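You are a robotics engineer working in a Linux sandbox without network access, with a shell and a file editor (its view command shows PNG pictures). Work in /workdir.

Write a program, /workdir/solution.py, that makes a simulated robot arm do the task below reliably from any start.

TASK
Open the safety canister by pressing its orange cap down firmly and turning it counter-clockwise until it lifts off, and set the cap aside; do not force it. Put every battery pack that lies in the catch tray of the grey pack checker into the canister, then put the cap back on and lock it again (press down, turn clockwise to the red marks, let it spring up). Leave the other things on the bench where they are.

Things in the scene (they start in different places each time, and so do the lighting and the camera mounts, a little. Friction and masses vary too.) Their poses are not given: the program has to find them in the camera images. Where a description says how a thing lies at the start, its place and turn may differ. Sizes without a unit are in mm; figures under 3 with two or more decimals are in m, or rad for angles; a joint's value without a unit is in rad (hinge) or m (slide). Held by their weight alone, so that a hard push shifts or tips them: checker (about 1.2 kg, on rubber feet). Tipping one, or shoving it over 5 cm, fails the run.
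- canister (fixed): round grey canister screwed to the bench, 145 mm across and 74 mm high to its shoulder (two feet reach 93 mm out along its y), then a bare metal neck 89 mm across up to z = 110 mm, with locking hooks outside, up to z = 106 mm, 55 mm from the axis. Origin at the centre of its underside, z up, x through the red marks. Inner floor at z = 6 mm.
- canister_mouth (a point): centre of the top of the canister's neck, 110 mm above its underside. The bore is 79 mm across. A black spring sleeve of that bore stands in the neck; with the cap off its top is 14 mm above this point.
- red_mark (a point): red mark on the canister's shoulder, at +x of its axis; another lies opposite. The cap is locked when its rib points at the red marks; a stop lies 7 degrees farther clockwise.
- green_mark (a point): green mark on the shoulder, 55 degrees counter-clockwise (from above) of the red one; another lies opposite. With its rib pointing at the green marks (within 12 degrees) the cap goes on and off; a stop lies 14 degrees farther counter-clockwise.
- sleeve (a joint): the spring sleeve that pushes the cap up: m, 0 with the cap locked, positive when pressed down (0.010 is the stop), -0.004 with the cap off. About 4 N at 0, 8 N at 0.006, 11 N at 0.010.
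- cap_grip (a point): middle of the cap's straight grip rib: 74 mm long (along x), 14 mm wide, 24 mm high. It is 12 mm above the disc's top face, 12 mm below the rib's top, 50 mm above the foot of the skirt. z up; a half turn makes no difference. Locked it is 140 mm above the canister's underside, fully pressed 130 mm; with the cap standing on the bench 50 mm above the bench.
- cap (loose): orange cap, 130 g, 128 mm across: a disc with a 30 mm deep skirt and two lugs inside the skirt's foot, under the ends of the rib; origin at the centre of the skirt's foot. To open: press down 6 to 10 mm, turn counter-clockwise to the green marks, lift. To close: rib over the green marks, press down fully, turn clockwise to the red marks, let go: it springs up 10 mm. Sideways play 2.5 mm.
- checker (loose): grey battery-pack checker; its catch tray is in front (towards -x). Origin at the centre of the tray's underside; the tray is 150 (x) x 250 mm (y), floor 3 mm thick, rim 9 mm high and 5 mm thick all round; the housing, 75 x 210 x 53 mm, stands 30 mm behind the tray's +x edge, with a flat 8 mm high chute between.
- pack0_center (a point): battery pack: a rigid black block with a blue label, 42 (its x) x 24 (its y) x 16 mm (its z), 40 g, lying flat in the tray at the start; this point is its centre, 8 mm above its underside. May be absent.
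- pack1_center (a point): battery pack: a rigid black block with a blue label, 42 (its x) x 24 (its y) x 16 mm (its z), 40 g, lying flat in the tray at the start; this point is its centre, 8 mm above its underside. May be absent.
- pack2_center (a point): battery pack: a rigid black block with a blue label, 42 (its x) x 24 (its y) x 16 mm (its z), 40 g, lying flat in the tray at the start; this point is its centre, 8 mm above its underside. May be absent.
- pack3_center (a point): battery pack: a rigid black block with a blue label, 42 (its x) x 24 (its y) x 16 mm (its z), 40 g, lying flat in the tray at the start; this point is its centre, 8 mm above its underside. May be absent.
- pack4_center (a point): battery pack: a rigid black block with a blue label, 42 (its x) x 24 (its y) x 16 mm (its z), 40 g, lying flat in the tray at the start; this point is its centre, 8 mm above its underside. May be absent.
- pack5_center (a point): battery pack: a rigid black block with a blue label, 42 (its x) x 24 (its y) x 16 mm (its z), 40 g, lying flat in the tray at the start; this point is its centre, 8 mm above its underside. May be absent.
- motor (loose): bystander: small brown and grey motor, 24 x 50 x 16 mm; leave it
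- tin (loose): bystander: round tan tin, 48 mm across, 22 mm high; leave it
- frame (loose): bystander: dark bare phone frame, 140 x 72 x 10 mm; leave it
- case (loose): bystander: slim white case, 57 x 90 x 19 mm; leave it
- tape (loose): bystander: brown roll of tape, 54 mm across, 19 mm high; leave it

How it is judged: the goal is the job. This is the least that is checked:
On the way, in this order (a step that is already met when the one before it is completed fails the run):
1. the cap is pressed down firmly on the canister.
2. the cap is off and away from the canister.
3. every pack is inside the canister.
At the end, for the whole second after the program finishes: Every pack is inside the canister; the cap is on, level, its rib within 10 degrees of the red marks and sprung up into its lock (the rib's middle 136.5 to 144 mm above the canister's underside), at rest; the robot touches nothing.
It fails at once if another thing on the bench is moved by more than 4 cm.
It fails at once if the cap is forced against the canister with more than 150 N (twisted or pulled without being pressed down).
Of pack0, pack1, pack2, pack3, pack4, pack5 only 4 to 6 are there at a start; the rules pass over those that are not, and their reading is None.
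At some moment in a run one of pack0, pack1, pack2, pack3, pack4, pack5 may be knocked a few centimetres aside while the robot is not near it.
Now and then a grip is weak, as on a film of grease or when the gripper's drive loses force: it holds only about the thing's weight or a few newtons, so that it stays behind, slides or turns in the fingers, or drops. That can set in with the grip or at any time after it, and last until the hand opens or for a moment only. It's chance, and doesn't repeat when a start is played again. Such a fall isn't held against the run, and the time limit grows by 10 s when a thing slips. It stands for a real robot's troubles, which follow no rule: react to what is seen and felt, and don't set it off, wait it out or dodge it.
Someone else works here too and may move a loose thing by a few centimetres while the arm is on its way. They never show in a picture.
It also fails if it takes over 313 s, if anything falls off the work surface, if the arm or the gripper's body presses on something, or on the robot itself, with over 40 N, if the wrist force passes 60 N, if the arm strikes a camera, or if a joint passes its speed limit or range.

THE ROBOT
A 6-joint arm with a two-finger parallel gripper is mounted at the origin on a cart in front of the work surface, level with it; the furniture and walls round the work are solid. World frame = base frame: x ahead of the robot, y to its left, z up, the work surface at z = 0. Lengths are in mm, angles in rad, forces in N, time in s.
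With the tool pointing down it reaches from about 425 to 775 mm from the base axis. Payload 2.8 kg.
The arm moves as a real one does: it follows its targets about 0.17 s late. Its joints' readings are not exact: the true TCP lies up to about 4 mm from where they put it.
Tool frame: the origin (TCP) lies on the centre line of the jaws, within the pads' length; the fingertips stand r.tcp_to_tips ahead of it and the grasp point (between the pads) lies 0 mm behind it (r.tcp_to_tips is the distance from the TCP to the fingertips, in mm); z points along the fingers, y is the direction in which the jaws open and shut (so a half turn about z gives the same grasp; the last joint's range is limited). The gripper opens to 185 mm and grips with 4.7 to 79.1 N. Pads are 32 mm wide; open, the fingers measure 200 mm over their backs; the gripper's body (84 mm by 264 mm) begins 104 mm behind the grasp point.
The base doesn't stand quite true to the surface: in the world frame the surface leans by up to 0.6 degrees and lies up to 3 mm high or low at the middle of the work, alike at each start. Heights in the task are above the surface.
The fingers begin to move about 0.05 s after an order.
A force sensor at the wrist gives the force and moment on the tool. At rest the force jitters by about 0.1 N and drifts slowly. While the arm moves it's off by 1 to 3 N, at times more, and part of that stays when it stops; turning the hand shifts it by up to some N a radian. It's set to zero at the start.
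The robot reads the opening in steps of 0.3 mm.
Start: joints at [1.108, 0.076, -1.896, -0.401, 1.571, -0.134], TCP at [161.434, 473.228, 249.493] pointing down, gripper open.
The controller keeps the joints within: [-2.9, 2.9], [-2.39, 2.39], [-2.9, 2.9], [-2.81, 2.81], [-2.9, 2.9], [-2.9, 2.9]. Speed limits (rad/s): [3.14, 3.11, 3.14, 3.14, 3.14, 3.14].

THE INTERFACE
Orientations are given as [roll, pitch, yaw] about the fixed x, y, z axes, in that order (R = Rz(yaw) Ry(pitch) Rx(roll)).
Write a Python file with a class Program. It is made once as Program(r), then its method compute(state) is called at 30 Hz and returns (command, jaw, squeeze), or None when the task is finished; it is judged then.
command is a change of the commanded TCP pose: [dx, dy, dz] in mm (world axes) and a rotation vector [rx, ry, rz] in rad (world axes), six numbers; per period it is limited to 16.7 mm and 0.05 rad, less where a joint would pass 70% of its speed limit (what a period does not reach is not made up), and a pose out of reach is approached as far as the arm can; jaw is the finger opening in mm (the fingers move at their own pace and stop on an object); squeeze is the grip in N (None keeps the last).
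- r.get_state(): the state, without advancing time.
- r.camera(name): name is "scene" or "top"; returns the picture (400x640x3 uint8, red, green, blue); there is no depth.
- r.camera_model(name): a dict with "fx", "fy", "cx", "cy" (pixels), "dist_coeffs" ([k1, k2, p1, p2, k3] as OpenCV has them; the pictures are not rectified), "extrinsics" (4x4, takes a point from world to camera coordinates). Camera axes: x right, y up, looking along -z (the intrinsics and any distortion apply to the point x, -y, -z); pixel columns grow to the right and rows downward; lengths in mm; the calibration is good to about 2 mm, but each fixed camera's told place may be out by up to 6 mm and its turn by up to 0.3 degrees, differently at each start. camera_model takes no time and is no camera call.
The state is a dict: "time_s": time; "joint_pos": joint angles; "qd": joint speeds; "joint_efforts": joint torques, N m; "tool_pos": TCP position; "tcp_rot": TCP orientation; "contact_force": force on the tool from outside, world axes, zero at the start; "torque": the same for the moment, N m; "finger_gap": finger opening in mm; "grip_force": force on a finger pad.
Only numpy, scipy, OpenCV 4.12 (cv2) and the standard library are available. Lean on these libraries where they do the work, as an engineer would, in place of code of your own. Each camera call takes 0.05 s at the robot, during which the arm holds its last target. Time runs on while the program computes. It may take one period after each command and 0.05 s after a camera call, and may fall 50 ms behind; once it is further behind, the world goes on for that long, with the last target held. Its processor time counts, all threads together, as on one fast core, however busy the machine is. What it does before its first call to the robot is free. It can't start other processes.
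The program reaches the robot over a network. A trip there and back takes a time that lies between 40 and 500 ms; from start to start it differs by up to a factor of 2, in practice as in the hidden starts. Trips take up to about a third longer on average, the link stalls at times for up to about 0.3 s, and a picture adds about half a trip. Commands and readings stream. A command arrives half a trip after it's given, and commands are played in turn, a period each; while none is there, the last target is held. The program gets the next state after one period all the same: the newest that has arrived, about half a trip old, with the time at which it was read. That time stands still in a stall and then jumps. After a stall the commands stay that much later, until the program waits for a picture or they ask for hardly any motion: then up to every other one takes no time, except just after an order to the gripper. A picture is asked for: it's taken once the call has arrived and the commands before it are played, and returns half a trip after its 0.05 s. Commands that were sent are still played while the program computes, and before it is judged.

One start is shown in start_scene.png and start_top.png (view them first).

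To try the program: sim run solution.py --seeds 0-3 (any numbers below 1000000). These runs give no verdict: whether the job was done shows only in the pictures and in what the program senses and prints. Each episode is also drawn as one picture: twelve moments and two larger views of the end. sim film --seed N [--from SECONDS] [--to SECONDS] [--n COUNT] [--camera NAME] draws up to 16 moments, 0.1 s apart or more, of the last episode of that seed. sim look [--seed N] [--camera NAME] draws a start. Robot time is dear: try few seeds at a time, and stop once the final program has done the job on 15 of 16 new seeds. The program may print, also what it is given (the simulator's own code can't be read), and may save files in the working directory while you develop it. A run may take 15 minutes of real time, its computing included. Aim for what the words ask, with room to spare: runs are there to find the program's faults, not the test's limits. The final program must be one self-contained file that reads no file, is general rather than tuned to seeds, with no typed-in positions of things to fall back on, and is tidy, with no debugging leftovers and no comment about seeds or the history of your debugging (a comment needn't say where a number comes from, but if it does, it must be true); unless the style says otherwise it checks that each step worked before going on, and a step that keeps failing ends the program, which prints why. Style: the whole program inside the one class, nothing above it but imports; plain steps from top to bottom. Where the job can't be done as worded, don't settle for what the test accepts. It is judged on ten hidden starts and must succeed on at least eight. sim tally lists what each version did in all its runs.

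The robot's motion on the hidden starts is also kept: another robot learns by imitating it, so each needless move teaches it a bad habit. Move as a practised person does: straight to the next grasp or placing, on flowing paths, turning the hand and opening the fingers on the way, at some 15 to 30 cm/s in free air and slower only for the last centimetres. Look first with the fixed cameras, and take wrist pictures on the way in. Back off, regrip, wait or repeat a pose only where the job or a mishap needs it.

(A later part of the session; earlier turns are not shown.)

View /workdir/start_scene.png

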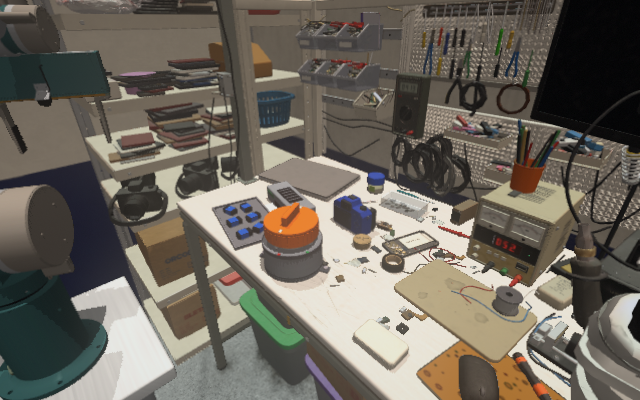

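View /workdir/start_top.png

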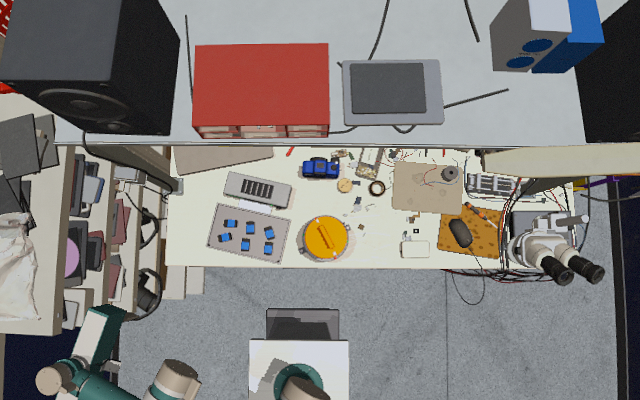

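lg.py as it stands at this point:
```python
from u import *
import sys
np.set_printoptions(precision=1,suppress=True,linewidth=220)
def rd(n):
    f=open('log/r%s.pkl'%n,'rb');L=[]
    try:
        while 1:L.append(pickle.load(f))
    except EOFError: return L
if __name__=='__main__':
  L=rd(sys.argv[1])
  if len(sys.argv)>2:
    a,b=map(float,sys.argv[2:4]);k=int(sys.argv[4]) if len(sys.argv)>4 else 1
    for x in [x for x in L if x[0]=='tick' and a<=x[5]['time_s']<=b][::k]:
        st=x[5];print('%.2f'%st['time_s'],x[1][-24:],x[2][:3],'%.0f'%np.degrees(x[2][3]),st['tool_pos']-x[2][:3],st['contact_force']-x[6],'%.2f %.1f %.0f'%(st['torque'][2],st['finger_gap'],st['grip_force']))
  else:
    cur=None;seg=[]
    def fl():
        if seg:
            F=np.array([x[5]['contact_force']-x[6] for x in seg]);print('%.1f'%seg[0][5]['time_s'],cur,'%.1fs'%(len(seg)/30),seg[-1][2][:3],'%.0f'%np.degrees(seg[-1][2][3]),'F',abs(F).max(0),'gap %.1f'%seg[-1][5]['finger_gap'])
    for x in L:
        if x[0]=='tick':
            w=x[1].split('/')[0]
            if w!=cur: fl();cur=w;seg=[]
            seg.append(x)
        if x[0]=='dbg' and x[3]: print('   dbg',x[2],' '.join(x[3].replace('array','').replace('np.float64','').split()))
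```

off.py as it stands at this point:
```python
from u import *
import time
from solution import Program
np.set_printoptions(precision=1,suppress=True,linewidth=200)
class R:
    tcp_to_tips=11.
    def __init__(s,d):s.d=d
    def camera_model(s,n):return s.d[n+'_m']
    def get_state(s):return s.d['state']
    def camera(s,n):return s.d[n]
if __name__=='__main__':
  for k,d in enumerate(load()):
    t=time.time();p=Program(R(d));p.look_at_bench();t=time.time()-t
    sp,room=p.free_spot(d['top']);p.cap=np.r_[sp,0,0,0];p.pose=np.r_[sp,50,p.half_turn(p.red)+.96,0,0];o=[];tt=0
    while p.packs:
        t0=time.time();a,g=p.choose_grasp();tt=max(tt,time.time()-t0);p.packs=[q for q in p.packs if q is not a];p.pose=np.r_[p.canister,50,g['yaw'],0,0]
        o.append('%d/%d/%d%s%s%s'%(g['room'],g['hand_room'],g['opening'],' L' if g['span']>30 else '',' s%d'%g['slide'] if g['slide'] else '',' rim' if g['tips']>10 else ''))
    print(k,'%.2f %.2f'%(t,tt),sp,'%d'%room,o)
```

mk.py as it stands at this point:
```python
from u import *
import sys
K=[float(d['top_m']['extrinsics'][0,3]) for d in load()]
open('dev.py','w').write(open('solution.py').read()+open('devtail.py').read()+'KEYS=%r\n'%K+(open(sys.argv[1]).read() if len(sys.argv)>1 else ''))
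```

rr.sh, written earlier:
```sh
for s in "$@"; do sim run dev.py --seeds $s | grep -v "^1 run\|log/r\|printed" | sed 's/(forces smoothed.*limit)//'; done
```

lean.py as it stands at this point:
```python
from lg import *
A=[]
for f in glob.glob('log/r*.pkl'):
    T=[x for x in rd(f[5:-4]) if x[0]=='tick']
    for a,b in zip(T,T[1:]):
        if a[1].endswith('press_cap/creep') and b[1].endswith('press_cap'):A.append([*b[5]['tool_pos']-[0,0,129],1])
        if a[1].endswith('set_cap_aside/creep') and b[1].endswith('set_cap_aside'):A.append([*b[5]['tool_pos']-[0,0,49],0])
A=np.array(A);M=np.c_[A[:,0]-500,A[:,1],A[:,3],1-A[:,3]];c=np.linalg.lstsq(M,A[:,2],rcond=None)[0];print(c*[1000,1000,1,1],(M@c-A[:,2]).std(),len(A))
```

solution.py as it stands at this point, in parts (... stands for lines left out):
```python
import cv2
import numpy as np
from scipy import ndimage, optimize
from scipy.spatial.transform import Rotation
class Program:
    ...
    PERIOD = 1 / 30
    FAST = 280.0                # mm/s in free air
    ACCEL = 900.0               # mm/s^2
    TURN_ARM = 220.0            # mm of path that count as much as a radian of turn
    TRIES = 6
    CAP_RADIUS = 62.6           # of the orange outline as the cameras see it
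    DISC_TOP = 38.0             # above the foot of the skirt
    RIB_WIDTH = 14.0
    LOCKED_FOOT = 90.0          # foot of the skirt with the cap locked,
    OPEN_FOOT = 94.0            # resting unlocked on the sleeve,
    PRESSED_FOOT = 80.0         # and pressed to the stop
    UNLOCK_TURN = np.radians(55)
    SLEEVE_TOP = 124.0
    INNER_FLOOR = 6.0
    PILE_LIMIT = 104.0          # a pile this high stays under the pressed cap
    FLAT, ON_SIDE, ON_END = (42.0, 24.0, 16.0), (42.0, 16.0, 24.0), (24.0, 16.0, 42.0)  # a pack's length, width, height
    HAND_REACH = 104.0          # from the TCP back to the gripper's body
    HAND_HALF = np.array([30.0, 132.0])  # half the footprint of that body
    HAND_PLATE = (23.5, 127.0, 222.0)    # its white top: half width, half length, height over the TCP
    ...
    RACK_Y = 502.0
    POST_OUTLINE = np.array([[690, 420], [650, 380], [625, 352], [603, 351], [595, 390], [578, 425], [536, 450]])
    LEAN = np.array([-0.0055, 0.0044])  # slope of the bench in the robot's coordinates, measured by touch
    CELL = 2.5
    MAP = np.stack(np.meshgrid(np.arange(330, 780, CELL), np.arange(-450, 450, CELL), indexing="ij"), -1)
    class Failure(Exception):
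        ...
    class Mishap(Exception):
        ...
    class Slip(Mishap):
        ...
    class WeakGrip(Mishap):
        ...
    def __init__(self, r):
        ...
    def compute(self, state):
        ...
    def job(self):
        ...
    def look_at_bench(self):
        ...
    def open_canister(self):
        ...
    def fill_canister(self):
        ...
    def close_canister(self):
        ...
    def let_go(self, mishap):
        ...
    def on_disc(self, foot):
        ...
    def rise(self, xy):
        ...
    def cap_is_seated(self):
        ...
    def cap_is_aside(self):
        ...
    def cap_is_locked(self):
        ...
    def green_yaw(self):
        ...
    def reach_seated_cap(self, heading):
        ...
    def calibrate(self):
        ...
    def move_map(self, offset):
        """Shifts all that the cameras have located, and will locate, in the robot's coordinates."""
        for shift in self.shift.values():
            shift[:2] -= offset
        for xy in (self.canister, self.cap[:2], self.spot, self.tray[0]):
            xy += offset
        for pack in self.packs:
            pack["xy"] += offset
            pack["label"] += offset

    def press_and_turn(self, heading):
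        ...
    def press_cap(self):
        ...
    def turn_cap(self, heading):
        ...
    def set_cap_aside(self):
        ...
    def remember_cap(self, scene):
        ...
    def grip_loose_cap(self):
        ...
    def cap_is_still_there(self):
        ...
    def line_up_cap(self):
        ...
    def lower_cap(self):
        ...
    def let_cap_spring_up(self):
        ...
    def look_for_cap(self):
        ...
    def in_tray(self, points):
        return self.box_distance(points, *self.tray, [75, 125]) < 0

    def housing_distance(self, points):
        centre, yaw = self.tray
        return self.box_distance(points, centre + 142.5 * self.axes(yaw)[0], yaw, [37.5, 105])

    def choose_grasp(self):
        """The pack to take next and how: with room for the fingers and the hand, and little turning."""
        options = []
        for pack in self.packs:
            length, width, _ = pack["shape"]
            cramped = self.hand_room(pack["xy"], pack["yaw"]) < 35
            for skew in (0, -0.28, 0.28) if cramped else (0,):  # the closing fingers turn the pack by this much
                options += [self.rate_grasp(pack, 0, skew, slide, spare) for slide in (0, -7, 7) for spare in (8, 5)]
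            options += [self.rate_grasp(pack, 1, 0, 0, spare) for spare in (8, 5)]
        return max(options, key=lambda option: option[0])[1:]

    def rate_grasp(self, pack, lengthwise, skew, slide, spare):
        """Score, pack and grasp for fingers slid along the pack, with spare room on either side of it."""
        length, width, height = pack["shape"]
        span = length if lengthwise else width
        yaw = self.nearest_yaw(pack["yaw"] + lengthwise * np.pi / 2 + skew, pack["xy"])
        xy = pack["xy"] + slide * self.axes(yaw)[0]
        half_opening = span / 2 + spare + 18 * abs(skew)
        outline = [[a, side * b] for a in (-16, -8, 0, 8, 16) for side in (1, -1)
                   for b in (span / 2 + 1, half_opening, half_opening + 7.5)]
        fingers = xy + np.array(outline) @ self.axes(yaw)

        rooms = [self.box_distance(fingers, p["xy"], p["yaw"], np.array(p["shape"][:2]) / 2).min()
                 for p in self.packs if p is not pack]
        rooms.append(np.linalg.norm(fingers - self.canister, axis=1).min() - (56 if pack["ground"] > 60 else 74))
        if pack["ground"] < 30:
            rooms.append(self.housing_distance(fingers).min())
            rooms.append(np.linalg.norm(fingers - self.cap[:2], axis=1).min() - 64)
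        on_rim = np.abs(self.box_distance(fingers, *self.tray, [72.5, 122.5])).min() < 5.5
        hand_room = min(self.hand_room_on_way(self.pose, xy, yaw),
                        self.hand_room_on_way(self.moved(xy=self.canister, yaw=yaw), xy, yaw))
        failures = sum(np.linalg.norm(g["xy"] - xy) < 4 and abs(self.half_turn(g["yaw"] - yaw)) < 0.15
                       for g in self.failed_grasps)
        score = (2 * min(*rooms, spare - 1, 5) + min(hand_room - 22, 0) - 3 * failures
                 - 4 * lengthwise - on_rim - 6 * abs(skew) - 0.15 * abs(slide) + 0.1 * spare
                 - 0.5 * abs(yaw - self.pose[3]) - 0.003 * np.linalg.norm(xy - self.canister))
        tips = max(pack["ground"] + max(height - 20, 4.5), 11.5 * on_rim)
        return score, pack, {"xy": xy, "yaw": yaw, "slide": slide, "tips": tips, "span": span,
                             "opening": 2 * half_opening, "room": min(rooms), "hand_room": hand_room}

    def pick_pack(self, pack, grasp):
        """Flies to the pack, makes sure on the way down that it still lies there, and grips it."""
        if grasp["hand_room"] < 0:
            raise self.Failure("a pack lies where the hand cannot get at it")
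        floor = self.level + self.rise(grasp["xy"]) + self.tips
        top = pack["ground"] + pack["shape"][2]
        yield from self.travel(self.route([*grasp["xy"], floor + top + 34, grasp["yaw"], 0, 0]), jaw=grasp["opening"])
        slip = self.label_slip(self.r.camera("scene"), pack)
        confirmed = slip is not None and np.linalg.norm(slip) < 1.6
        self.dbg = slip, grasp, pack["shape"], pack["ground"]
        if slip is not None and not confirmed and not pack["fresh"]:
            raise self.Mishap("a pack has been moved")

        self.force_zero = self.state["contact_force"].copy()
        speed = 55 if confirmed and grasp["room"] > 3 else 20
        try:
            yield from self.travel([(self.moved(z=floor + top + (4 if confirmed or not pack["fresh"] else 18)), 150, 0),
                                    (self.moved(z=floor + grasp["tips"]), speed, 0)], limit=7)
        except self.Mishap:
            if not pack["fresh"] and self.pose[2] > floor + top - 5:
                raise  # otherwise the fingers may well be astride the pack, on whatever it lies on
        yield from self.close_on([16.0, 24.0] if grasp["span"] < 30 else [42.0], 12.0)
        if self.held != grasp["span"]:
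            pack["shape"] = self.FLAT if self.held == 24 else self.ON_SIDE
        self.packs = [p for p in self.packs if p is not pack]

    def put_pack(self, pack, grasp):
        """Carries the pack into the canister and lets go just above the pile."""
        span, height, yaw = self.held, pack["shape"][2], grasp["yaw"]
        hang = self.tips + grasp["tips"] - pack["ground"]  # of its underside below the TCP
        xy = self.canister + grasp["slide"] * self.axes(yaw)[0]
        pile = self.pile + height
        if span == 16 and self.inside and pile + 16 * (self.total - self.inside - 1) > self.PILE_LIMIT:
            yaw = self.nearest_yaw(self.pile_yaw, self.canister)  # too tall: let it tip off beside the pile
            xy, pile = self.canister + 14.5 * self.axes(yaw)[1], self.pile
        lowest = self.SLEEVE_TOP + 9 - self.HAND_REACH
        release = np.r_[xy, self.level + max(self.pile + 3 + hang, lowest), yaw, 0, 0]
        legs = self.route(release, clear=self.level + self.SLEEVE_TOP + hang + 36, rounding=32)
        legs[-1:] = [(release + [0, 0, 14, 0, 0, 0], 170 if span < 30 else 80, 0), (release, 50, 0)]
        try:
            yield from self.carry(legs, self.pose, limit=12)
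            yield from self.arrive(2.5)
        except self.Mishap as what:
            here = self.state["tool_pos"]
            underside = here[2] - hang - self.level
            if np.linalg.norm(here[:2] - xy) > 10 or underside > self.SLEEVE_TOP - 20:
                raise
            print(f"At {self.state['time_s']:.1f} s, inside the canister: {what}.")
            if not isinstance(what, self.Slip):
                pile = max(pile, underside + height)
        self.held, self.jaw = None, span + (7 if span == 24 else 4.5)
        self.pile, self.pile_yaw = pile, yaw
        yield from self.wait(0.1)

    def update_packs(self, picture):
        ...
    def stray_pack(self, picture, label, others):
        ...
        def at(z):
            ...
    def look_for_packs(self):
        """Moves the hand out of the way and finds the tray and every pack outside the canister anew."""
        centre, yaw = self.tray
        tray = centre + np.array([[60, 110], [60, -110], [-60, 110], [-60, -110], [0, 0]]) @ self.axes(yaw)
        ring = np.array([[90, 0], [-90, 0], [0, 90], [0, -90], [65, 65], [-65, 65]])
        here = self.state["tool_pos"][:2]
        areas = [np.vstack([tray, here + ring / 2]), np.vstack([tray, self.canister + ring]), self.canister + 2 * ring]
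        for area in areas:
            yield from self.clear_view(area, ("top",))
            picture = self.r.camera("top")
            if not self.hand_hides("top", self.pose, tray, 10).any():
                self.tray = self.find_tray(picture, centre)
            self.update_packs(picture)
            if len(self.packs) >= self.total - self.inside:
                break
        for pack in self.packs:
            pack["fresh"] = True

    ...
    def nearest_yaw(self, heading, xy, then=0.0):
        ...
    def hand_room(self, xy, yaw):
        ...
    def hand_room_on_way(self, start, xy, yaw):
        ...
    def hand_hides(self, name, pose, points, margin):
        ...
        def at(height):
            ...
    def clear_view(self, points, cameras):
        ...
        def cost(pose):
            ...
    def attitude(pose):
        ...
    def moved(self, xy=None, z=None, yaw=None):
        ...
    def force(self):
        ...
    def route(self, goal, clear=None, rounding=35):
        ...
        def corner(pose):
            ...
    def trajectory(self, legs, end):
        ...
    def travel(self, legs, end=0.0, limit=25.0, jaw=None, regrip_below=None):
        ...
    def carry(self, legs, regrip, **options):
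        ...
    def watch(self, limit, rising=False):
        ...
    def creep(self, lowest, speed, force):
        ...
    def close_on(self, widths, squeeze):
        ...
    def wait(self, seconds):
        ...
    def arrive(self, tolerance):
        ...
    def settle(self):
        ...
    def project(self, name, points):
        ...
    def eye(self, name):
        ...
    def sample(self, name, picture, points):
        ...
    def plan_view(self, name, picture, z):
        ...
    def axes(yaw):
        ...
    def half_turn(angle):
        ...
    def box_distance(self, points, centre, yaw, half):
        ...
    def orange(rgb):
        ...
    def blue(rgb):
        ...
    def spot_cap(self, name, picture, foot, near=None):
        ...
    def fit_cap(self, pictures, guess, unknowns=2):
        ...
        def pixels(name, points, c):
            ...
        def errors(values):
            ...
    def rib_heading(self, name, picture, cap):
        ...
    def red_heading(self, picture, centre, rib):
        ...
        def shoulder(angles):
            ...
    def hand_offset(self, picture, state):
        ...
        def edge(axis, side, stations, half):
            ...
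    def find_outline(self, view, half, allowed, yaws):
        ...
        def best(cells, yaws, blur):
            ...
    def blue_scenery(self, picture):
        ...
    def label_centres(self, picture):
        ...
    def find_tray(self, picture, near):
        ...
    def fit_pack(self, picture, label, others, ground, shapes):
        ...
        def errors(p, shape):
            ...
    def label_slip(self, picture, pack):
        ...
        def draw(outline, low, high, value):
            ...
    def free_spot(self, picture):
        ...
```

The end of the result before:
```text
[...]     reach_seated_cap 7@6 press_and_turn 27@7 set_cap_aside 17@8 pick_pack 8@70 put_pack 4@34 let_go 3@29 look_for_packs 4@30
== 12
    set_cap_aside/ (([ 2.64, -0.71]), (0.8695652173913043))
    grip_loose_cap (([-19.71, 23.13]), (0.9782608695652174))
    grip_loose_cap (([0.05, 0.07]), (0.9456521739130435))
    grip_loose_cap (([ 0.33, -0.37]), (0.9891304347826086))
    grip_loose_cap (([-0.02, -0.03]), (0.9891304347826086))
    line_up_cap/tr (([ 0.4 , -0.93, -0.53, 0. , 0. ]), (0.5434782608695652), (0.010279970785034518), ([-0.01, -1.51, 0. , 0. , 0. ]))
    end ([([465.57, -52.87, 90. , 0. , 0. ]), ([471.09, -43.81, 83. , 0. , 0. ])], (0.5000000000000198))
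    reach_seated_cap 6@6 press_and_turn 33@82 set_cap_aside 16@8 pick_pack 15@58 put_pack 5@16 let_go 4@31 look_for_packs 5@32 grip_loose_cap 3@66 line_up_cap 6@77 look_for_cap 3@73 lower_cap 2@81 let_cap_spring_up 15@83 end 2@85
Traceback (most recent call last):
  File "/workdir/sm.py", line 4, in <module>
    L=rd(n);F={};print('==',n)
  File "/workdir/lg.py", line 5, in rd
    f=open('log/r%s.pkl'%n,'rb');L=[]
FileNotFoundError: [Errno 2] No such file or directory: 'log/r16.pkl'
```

```bash
cd /workdir; sed -i 's/grep -v "^1 run\\|log\/r\\|printed"/grep -v "^1 run\\|printed"/' rr.sh; python3 lg.py 5 | cut -c1-330 | sed -n '8,200p'; python3 lg.py 5 78 80 3; cat > pics.py <<'E'
from lg import *
L=rd(sys.argv[1]);m=[x for x in L if x[0]=='models'][0][1];T=[]
for x in L:
    if x[0]=='pic' and x[1]=='top' and 'look_for' in x[4]:
        o=ortho(x[2],m['top'],16,380,700,-280,200,.75)[...,::-1].copy();cv2.putText(o,'%.1f'%(x[3]['time_s']),(5,25),0,.8,(0,0,255),2);T.append(o)
cv2.imwrite('t.png',grid(T[-12:],3))
E
python3 pics.py 5
```

View /workdir/t.png

```text
14.8 put_pack 1.2s [533.1 -86.3 174.9] 15 F [1.5 2.5 3.6] gap 21.6
16.0 let_go 0.1s [533.1 -86.3 174.9] 15 F [0.6 0.9 1.8] gap 4.9
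16.1 look_for_packs 1.4s [ 411.1 -183.   184.4] 15 F [1.9 2.1 2.5] gap 21.0
   dbg pick_pack/travel ([6, 25, 80], ([510.8 , -43.51]))
   dbg pick_pack/travel (([-0.38, -0.12]), {'xy': ([550.4 , 96.34]), 'yaw': (0.08300355906007253), 'slide': 0, 'tips': 7.5, 'span': 24.0, 'opening': 40.0, 'room': (25.075850574355194), 'hand_room': 50.0}, (42.0, 24.0, 16.0), 3.0)
17.5 pick_pack 2.9s [550.4  96.3  18.9] 5 F [1.6 1.9 2.5] gap 23.9
20.7 put_pack 2.9s [ 547.9 -137.6   28.4] 5 F [2.8 2.7 3.2] gap 23.9
   dbg pick_pack/travel (([-0.12, 0.12]), {'xy': ([521.71, 157.99]), 'yaw': (0.26556185551467165), 'slide': 0, 'tips': 7.5, 'span': 24.0, 'opening': 40.0, 'room': (11.382859860662286), 'hand_room': 50.0}, (42.0, 24.0, 16.0), 3.0)
23.6 pick_pack 3.5s [521.7 158.   19.4] 15 F [1.7 2.2 3.9] gap 23.9
27.4 put_pack 1.8s [ 547.9 -137.6  143.4] 15 F [2.7 2.2 2.6] gap 21.6
29.2 let_go 0.1s [ 547.9 -137.6  143.4] 15 F [1.8 1.7 1.8] gap 4.9
29.3 look_for_packs 1.4s [ 411.1 -183.   184.4] 15 F [3.7 2.7 2.9] gap 21.0
   dbg pick_pack/travel ([6, 18, 74], ([504.97, 21.22]))
   dbg pick_pack/travel (([-0.12, 0.12]), {'xy': ([472.69, 149.4 ]), 'yaw': (0.5794049423789192), 'slide': 0, 'tips': 7.5, 'span': 24.0, 'opening': 40.0, 'room': (26.252250958557497), 'hand_room': 50.0}, (42.0, 24.0, 16.0), 3.0)
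30.8 pick_pack 3.0s [472.7 149.4  19.6] 33 F [2.5 2.3 3.6] gap 23.9
34.1 put_pack 3.2s [ 547.9 -137.6   39.9] 33 F [1.6 2.9 4.2] gap 23.9
   dbg pick_pack/travel (([-0.12, 0.12]), {'xy': ([506.94, 225.75]), 'yaw': (1.891677508036261), 'slide': 0, 'tips': 7.5, 'span': 24.0, 'opening': 40.0, 'room': (15.246138693651368), 'hand_room': (56.19146201584691)}, (42.0, 24.0, 16.0), 3.0)
37.2 pick_pack 4.0s [506.9 225.8  19.8] 108 F [4.3 4.1 4.1] gap 23.9
41.8 put_pack 2.2s [ 547.9 -137.6  119.3] 108 F [1.6 3.1 2.4] gap 23.0
44.0 let_go 0.1s [ 547.9 -137.6  119.3] 108 F [0.7 1.9 2.2] gap 4.9
44.1 look_for_packs 4.7s [440.2  93.6 184.4] 90 F [2.2 2.3 2.5] gap 21.0
   dbg pick_pack/travel (([-0.38, 0.12]), {'xy': ([449.84, 223.91]), 'yaw': (1.8933280400900623), 'slide': 0, 'tips': 7.5, 'span': 24.0, 'opening': 40.0, 'room': (113.32235478455192), 'hand_room': (68.04862264835671)}, (42.0, 24.0, 16.0), 3.0)
49.2 pick_pack 2.1s [449.8 223.9  20.1] 108 F [1.4 2.5 3.4] gap 23.9
51.6 put_pack 3.3s [ 547.9 -137.6   71.9] 108 F [1.7 3.9 3.2] gap 23.9
54.8 pick_pack 1.8s [505.3  21.6  61.4] 109 F [1.2 4.1 4.9] gap 40.0
   dbg let_go/wait (([-0.38, -2.12]), {'xy': ([505.26, 21.57]), 'yaw': (1.8982872342133421), 'slide': 0, 'tips': (11.5), 'span': 24.0, 'opening': 40.0, 'room': (26.722289254256978), 'hand_room': 50.0}, (42.0, 24.0, 16.0), 0.0)
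57.0 let_go 0.1s [505.3  21.6  61.4] 109 F [0.6 2.3 1. ] gap 40.0
57.3 look_for_packs 1.8s [ 434.7 -116.5  184.4] 109 F [1.6 3.6 3.9] gap 44.9
   dbg pick_pack/travel ([3, 20, 73], ([522.5 , -1.33]))
   dbg pick_pack/travel (([0.38, 0.38]), {'xy': ([523.66, 1.57]), 'yaw': (1.3796628602747605), 'slide': 7, 'tips': 4.5, 'span': 24.0, 'opening': 40.0, 'room': (10.423686301595087), 'hand_room': 50.0}, (42.0, 24.0, 16.0), 0.0)
59.0 pick_pack 2.5s [523.7   1.6  15.7] 79 F [2.9 2.9 4.2] gap 23.9
62.0 put_pack 2.3s [ 549.2 -130.7   87.9] 79 F [1.3 2.5 2.8] gap 23.9
64.3 pick_pack 1.5s [513.1 -40.   61.1] 61 F [1.3 2.1 3. ] gap 34.1
   dbg let_go/wait (([1.88, 0.88]), {'xy': ([513.08, -40.05]), 'yaw': (1.0649686456830627), 'slide': 7, 'tips': 4.5, 'span': 24.0, 'opening': 34.0, 'room': (0.7415296270607428), 'hand_room': 50.0}, (42.0, 24.0, 16.0), 0.0)
66.0 let_go 0.1s [513.1 -40.   61.1] 61 F [1.  0.9 0.4] gap 34.1
66.2 look_for_packs 1.8s [ 420.1 -161.3  184.4] 61 F [2.3 3.  2.4] gap 39.0
   dbg pick_pack/travel ([7, 26, 82], ([511.07, -45.56]))
   dbg pick_pack/travel (([1.38, 0.38]), {'xy': ([513.31, -42.51]), 'yaw': (1.0467133184777593), 'slide': 7, 'tips': 4.5, 'span': 24.0, 'opening': 34.0, 'room': (-1.782342018401522), 'hand_room': 50.0}, (42.0, 24.0, 16.0), 0.0)
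68.0 pick_pack 2.5s [515.1 -41.6  64.3] 60 F [3.2 7.3 7.9] gap 0.3
70.9 let_go 0.1s [515.1 -41.6  64.3] 60 F [1.  0.8 0.6] gap 0.3
71.0 look_for_packs 1.7s [ 420.1 -161.3  184.4] 60 F [3.  2.1 2.8] gap 33.8
   dbg pick_pack/travel (([1.38, 0.38]), {'xy': ([513.31, -42.51]), 'yaw': (1.0467133184777593), 'slide': 7, 'tips': 4.5, 'span': 24.0, 'opening': 34.0, 'room': (-1.782342018401522), 'hand_room': 50.0}, (42.0, 24.0, 16.0), 0.0)
72.7 pick_pack 2.7s [514.6 -41.6  60.9] 60 F [3.  7.  7.7] gap 0.3
75.7 let_go 0.1s [514.6 -41.6  60.9] 60 F [0.4 0.8 0.5] gap 0.3
75.8 look_for_packs 1.8s [ 420.1 -161.3  184.4] 60 F [2.  2.6 2.6] gap 34.1
78.00 pick_pack/travel [ 431.  -147.6  182.6] 60 [-11.1 -13.6   0.2] [0.5 0.9 0.5] -0.02 34.1 0
78.10 pick_pack/travel [ 444.6 -130.5  180.3] 60 [-23.9 -29.7   2.7] [-0.6 -0.5  0.9] -0.00 34.1 0
78.20 pick_pack/travel [ 461.7 -109.   177.5] 60 [-37.1 -43.9   3.9] [-1.  -0.8  0.6] 0.00 34.1 0
78.30 pick_pack/travel [478.8 -87.5 174.6] 60 [-43.6 -52.2   4.7] [-0.8  0.2  1.7] 0.01 34.1 0
78.40 pick_pack/travel [495.3 -66.8 170.7] 60 [-45.2 -54.8   6.2] [-0.4  0.8  1.4] 0.01 34.1 0
78.50 pick_pack/travel [505.7 -53.7 158.9] 60 [-39.1 -47.3  15.2] [-0.1  1.   1.2] -0.00 34.1 0
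78.60 pick_pack/travel [509.8 -48.6 137.3] 60 [-26.3 -31.9  33.5] [0.2 2.1 1.9] 0.00 34.1 0
78.70 pick_pack/travel [509.8 -48.6 109.7] 60 [-14.4 -16.6  55.2] [0.5 1.  1.1] 0.00 34.1 0
78.80 pick_pack/travel [509.8 -48.6  85. ] 60 [-5.8 -7.9 72.4] [-0.1  1.   1. ] 0.00 34.1 0
78.90 pick_pack/travel [509.8 -48.6  68.9] 60 [ 2.3 -3.9 73.4] [1.2 0.8 2.7] 0.00 34.1 0
79.00 pick_pack/travel [509.8 -48.6  62. ] 60 [ 3.  -2.1 54.3] [0.2 0.4 0.1] -0.00 34.1 0
```

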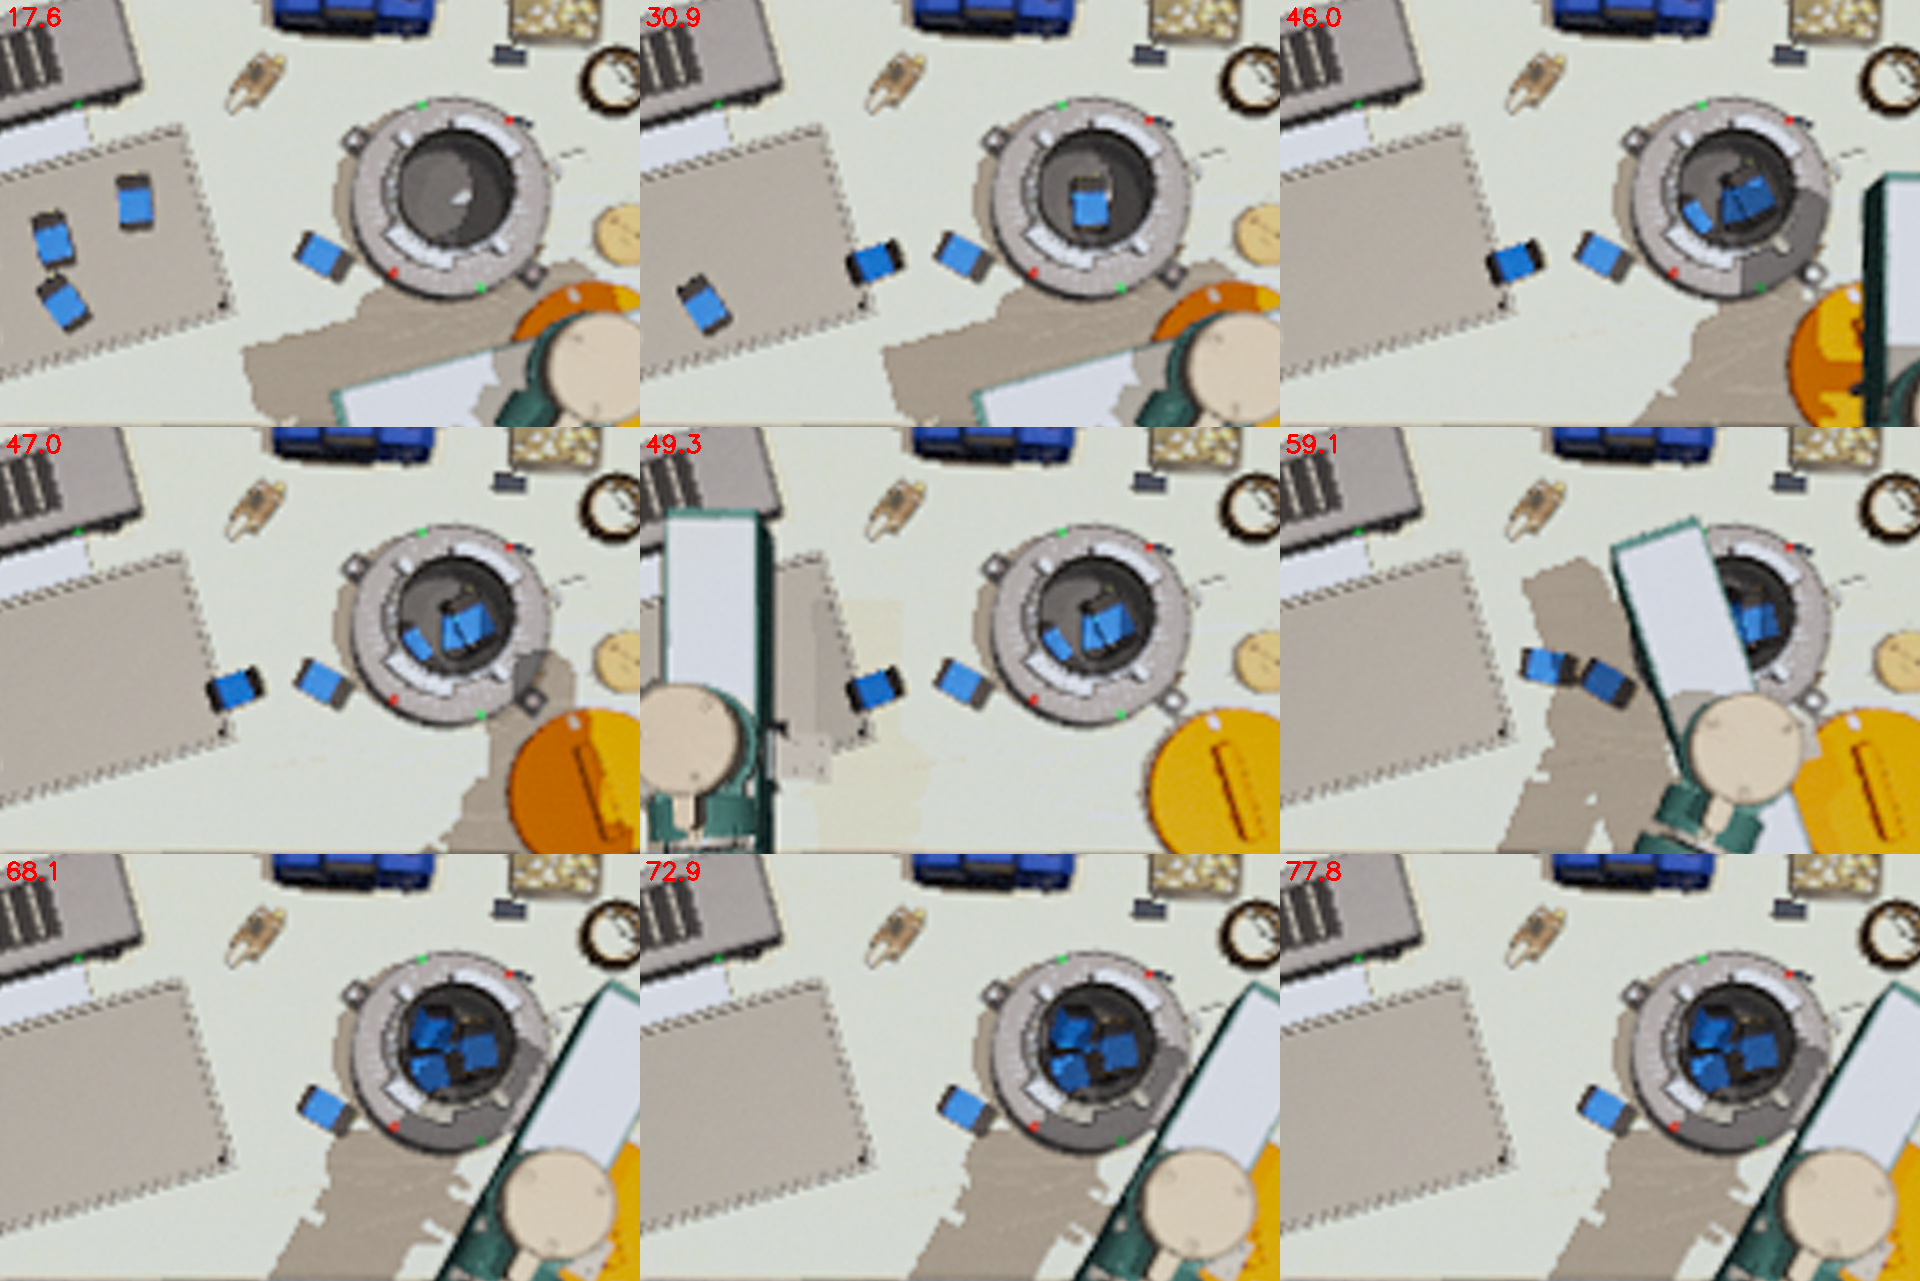

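```bash
cd /workdir; python3 - <<'E'
s=open('solution.py').read()
def rep(a,b,n=1):
    global s
    assert s.count(a)==n,(s.count(a),a)
    s=s.replace(a,b)
a=s.index("    def choose_grasp");b=s.index("    def put_pack")
s=s[:a]+'''    def choose_grasp(self):
        """The pack to take next and how: with room for the fingers and the hand, and little turning."""
        options = []
        for pack in self.packs:
            options.append(self.rate_grasp(pack))
            plain = options[-1][2]
            if plain["room"] < 5 or plain["hand_room"] < 22 or self.failed_grasps:
                options += [self.rate_grasp(pack, slide=slide, spare=spare)
                            for slide in (0, -7, 7, -13, 13, -19, 19) for spare in (8, 5)]
                options += [self.rate_grasp(pack, lengthwise=True, slide=slide, spare=spare)
                            for slide in (0, -7, 7, -13, 13) for spare in (8, 5)]
            if plain["hand_room"] < 22:
                options += [self.rate_grasp(pack, skew=skew, slide=slide) for skew in (-0.28, 0.28) for slide in (0, -7, 7)]
        _, pack, grasp = max(options, key=lambda option: option[0])
        if grasp["hand_room"] < 0 or grasp["wall_room"] < -3:
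            raise self.Failure("a pack lies where the hand cannot get at it")
        return pack, grasp

    def rate_grasp(self, pack, lengthwise=False, skew=0.0, slide=0, spare=8):
        """Score, pack and description of a grasp.

        The fingers are slid along the pack's sides, have spare room on either side, and turn it by skew as they close.
        """
        length, width, height = pack["shape"]
        span = length if lengthwise else width
        yaw = self.nearest_yaw(pack["yaw"] + lengthwise * np.pi / 2 + skew, pack["xy"])
        xy = pack["xy"] + slide * self.axes(yaw)[0]
        half_opening = span / 2 + spare + 18 * abs(skew)
        outline = [[a, side * b] for a in (-16, -8, 0, 8, 16) for side in (1, -1)
                   for b in (span / 2 + 1, half_opening, half_opening + 7.5)]
        fingers = xy + np.array(outline) @ self.axes(yaw)

        walls = [(np.linalg.norm(fingers - self.canister, axis=1).min() - 58, self.SLEEVE_TOP)]  # room, height
        if pack["ground"] < 60:
            walls.append((np.linalg.norm(fingers - self.canister, axis=1).min() - 77, 76.0))
        if pack["ground"] < 30:
            walls.append((self.housing_distance(fingers).min() - 3, 55.0))
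            walls.append((np.linalg.norm(fingers - self.cap[:2], axis=1).min() - 66, 62.0))
        wall_room = min(room for room, _ in walls)
        room = min([wall_room] + [self.box_distance(fingers, p["xy"], p["yaw"], np.array(p["shape"][:2]) / 2).min()
                                  for p in self.packs if p is not pack])
        hand_room = min(self.hand_room_on_way(self.pose, xy, yaw),
                        self.hand_room_on_way(self.moved(xy=self.canister, yaw=yaw), xy, yaw))
        on_rim = np.abs(self.box_distance(fingers, *self.tray, [72.5, 122.5])).min() < 5.5
        over_neck = np.linalg.norm(xy - self.canister) < 115
        failures = sum(np.linalg.norm(g["xy"] - xy) < 4 and abs(self.half_turn(g["yaw"] - yaw)) < 0.15
                       for g in self.failed_grasps)

        score = (2 * min(room, spare - 1, 5) + 3 * min(wall_room, 0) + min(hand_room - 22, 0) - 3 * failures
                 - 4 * lengthwise - on_rim - 6 * abs(skew) - 0.2 * abs(slide) + 0.1 * spare
                 - 0.5 * abs(yaw - self.pose[3]) - 0.003 * np.linalg.norm(xy - self.canister))
        return score, pack, {
            "xy": xy, "yaw": yaw, "slide": slide, "span": span, "opening": 2 * half_opening,
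            "tips": max(pack["ground"] + max(height - 20, 4.5), 11.5 * on_rim, 10.0 * over_neck),
            "wall": max([0.0] + [top for gap, top in walls if gap < 15]),
            "room": room, "wall_room": wall_room, "hand_room": hand_room}

    def pick_pack(self, pack, grasp):
        """Flies to the pack, makes sure on the way down that it still lies there, and grips it."""
        floor = self.level + self.rise(grasp["xy"]) + self.tips
        top = pack["ground"] + pack["shape"][2]
        above = [*grasp["xy"], floor + max(top + 34, grasp["wall"] + 10), grasp["yaw"], 0, 0]
        yield from self.travel(self.route(above), jaw=grasp["opening"])
        slip = self.label_slip(self.r.camera("scene"), pack)
        confirmed = slip is not None and np.linalg.norm(slip) < 1.6
        self.dbg = slip, grasp, pack["shape"], pack["ground"]
        if slip is not None and not pack["fresh"] and np.linalg.norm(slip) > (1.6 if pack["ground"] == 3 else 3.5):
            raise self.Mishap("a pack has been moved")

        if grasp["wall"]:
            yield from self.settle()
        self.force_zero = self.state["contact_force"].copy()
        margin = 18 if pack["fresh"] and not confirmed else 4  # a fallen pack may lie on top of something
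        try:
            yield from self.travel([(self.moved(z=floor + top + margin), 40 if grasp["wall"] else 150, 0),
                                    (self.moved(z=floor + grasp["tips"]), 55 if confirmed and grasp["room"] > 3 else 20, 0)],
                                   limit=7)
        except self.Mishap:
            if self.pose[2] > floor + top + (margin if pack["fresh"] else -4):
                raise  # any lower, the fingers may well be astride the pack
        yield from self.close_on([16.0, 24.0] if grasp["span"] < 30 else [42.0], 12.0)
        if self.held != grasp["span"]:
            pack["shape"] = self.FLAT if self.held == 24 else self.ON_SIDE
        self.packs = [p for p in self.packs if p is not pack]

'''+s[b:]
rep('''xy = self.canister + grasp["slide"] * self.axes(yaw)[0]''','''xy = self.canister + np.clip(grasp["slide"], -7, 7) * (span < 30) * self.axes(yaw)[0]''')
rep('''        legs[-1:] = [(release''','''        if grasp["wall"]:
            legs.insert(0, (self.moved(z=self.level + grasp["wall"] + hang), 80, 0))
        legs[-1:] = [(release''')
a=s.index("        ring = np.array([[90, 0], [-90, 0]");b=s.index('''        for pack in self.packs:
            pack["fresh"] = True''')
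s=s[:a]+'''        ring = np.array([self.axes(angle)[0] for angle in np.arange(8) * np.pi / 4])
        wanted = np.vstack([tray, self.state["tool_pos"][:2] + 45 * ring])
        unseen = np.vstack([tray, self.canister + 90 * ring, self.canister + 160 * ring])
        unseen = unseen[unseen[:, 0] > 400]
        for _ in range(3):
            yield from self.clear_view(wanted, ("top",))
            picture = self.r.camera("top")
            if not self.hand_hides("top", self.pose, tray, 10).any():
                self.tray = self.find_tray(picture, centre)
            self.update_packs(picture)
            wanted = unseen = unseen[self.hand_hides("top", self.pose, unseen, 24)]
            if len(self.packs) >= self.total - self.inside or len(unseen) == 0:
                break
'''+s[b:]
open('solution.py','w').write(s)
E
cat > js.py <<'E'
from lg import *
for f in glob.glob('log/r*.pkl'):
    T=[x for x in rd(f[5:-4]) if x[0]=='tick'];x=max(T,key=lambda x:abs(x[5]['qd']).max());print(f,x[1],x[5]['time_s'],x[5]['qd'],x[2])
E
python3 js.py | awk '1' | head -30; OMP_NUM_THREADS=1 python3 off.py | grep -c "L\|s"; python3 mk.py inj1.py; bash rr.sh 5 14 20
```

```text
log/r2.pkl pick_pack/travel 33.8833 [ 0.5  0.   0.1  0.  -0.   1.3] [469.5 126.2 170.1   0.4   0.    0. ]
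log/r23.pkl pick_pack/travel 25.8917 [ 0.4  0.  -0.  -0.  -0.   1.2] [534.2  38.7 169.4   0.8   0.    0. ]
log/r37.pkl pick_pack/travel 12.2167 [ 0.4  0.1  0.1  0.1 -0.   1.3] [486.2  93.4 107.4   0.2   0.    0. ]
log/r5.pkl pick_pack/travel 60.0583 [ 0.4  0.3  0.3 -0.  -0.   1.2] [518.8  -4.9 162.8   1.4   0.    0. ]
log/r10.pkl line_up_cap/carry/travel 44.65 [ 0.  -0.9  0.5  1.4  0.  -0. ] [440.5  39.3 190.7   0.5   0.    0. ]
log/r21.pkl pick_pack/travel 27.4 [ 0.3  0.  -0.  -0.  -0.   1.4] [475.7 171.1 158.9  -1.5   0.    0. ]
log/r17.pkl put_pack/carry/travel 25.6917 [-0.  -0.9  0.4  1.2 -0.  -0. ] [458.  124.2 166.7  -0.    0.    0. ]
log/r18.pkl line_up_cap/carry/travel 53.3083 [ 0.2 -0.   1.2  2.  -0.3  0.1] [528.1 -41.9 194.5   0.3   0.   -0. ]
log/r1.pkl put_pack/carry/travel 30.2083 [ 0.  -1.   0.4  1.4  0.  -0. ] [445.9  37.5 170.8   0.4   0.    0. ]
log/r12.pkl grip_loose_cap/travel 65.625 [-0.4  0.1  0.2  0.  -0.  -1.3] [ 466.8 -192.1  170.4    0.6    0.     0. ]
log/r8.pkl put_pack/carry/travel 44.95 [-0.  -0.8  0.4  1.2  0.   0. ] [460.2 101.7 171.3  -1.1   0.    0. ]
log/r0.pkl grip_loose_cap/travel 43.1 [-0.2 -0.2 -0.2 -0.   0.  -1.3] [446.1 -96.5 161.6   0.2   0.    0. ]
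log/r3.pkl line_up_cap/travel 50.5083 [-0.  -0.8  0.5  1.2 -0.  -0. ] [ 423.5 -215.1  189.     1.1    0.     0. ]
8
seed 5: stopped at 51.41 s: the force at the wrist passed 60 N (51.41 s, 0.61 s of it while the program computed)
  peaks : {'wrist_N': 62.86, 'joint_speed': 0.36}
    /workdir/log/r5.pkl
    inject far 15.4417 [502.06  20.77 174.31]
    At 15.9 s: the load slipped out of the fingers.
    inject near 28.7917 [544.   -93.57 174.94]
    At 29.1 s: the load slipped out of the fingers.
    inject edge 43.4583 [ 546.62 -126.18  169.79]
    At 43.8 s: the load slipped out of the fingers.
    At 50.4 s: the grip is weak.
seed 5 drawn, picture: /workdir/pics/film_62_5.png
seed 14: ran (91.32 s, 0.8 s of it while the program computed)
  peaks : {'wrist_N': 45.88, 'joint_speed': 0.44}; upsets: ['pack4 knocked at 49.1 s']
    /workdir/log/r14.pkl
    inject far 15.825 [499.12 105.14 175.37]
    At 16.3 s: the load slipped out of the fingers.
    inject near 30.2417 [544.51 -16.71 175.37]
    At 30.6 s: the load slipped out of the fingers.
    inject edge 45.7583 [545.66 -41.35 174.26]
    At 46.2 s: the load slipped out of the fingers.
    inject cap belief
    At 75.4 s: the cap has been moved.
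    At 84.0 s: the rib twisted in the fingers.
    Done: 6 packs in the canister, cap locked.
seed 14 drawn, picture: /workdir/pics/film_63_14.png
seed 20: ran (88.07 s, 1.14 s of it while the program computed)
  peaks : {'wrist_N': 27.31, 'joint_speed': 0.44}
    /workdir/log/r20.pkl
    inject far 15.6583 [505.71 152.21 175.91]
    At 16.1 s: the load slipped out of the fingers.
    inject near 28.7333 [487.78  26.68 175.91]
    At 29.1 s: the load slipped out of the fingers.
    At 44.1 s: the hand met something.
    inject edge 52.15 [502.08  -1.22 171.55]
    At 52.5 s: the load slipped out of the fingers.
    At 61.8 s: the fingers closed to 0 mm.
    inject cap belief
    At 75.6 s: the cap has been moved.
    Done: 4 packs in the canister, cap locked.
seed 20 drawn, picture: /workdir/pics/film_64_20.png
```

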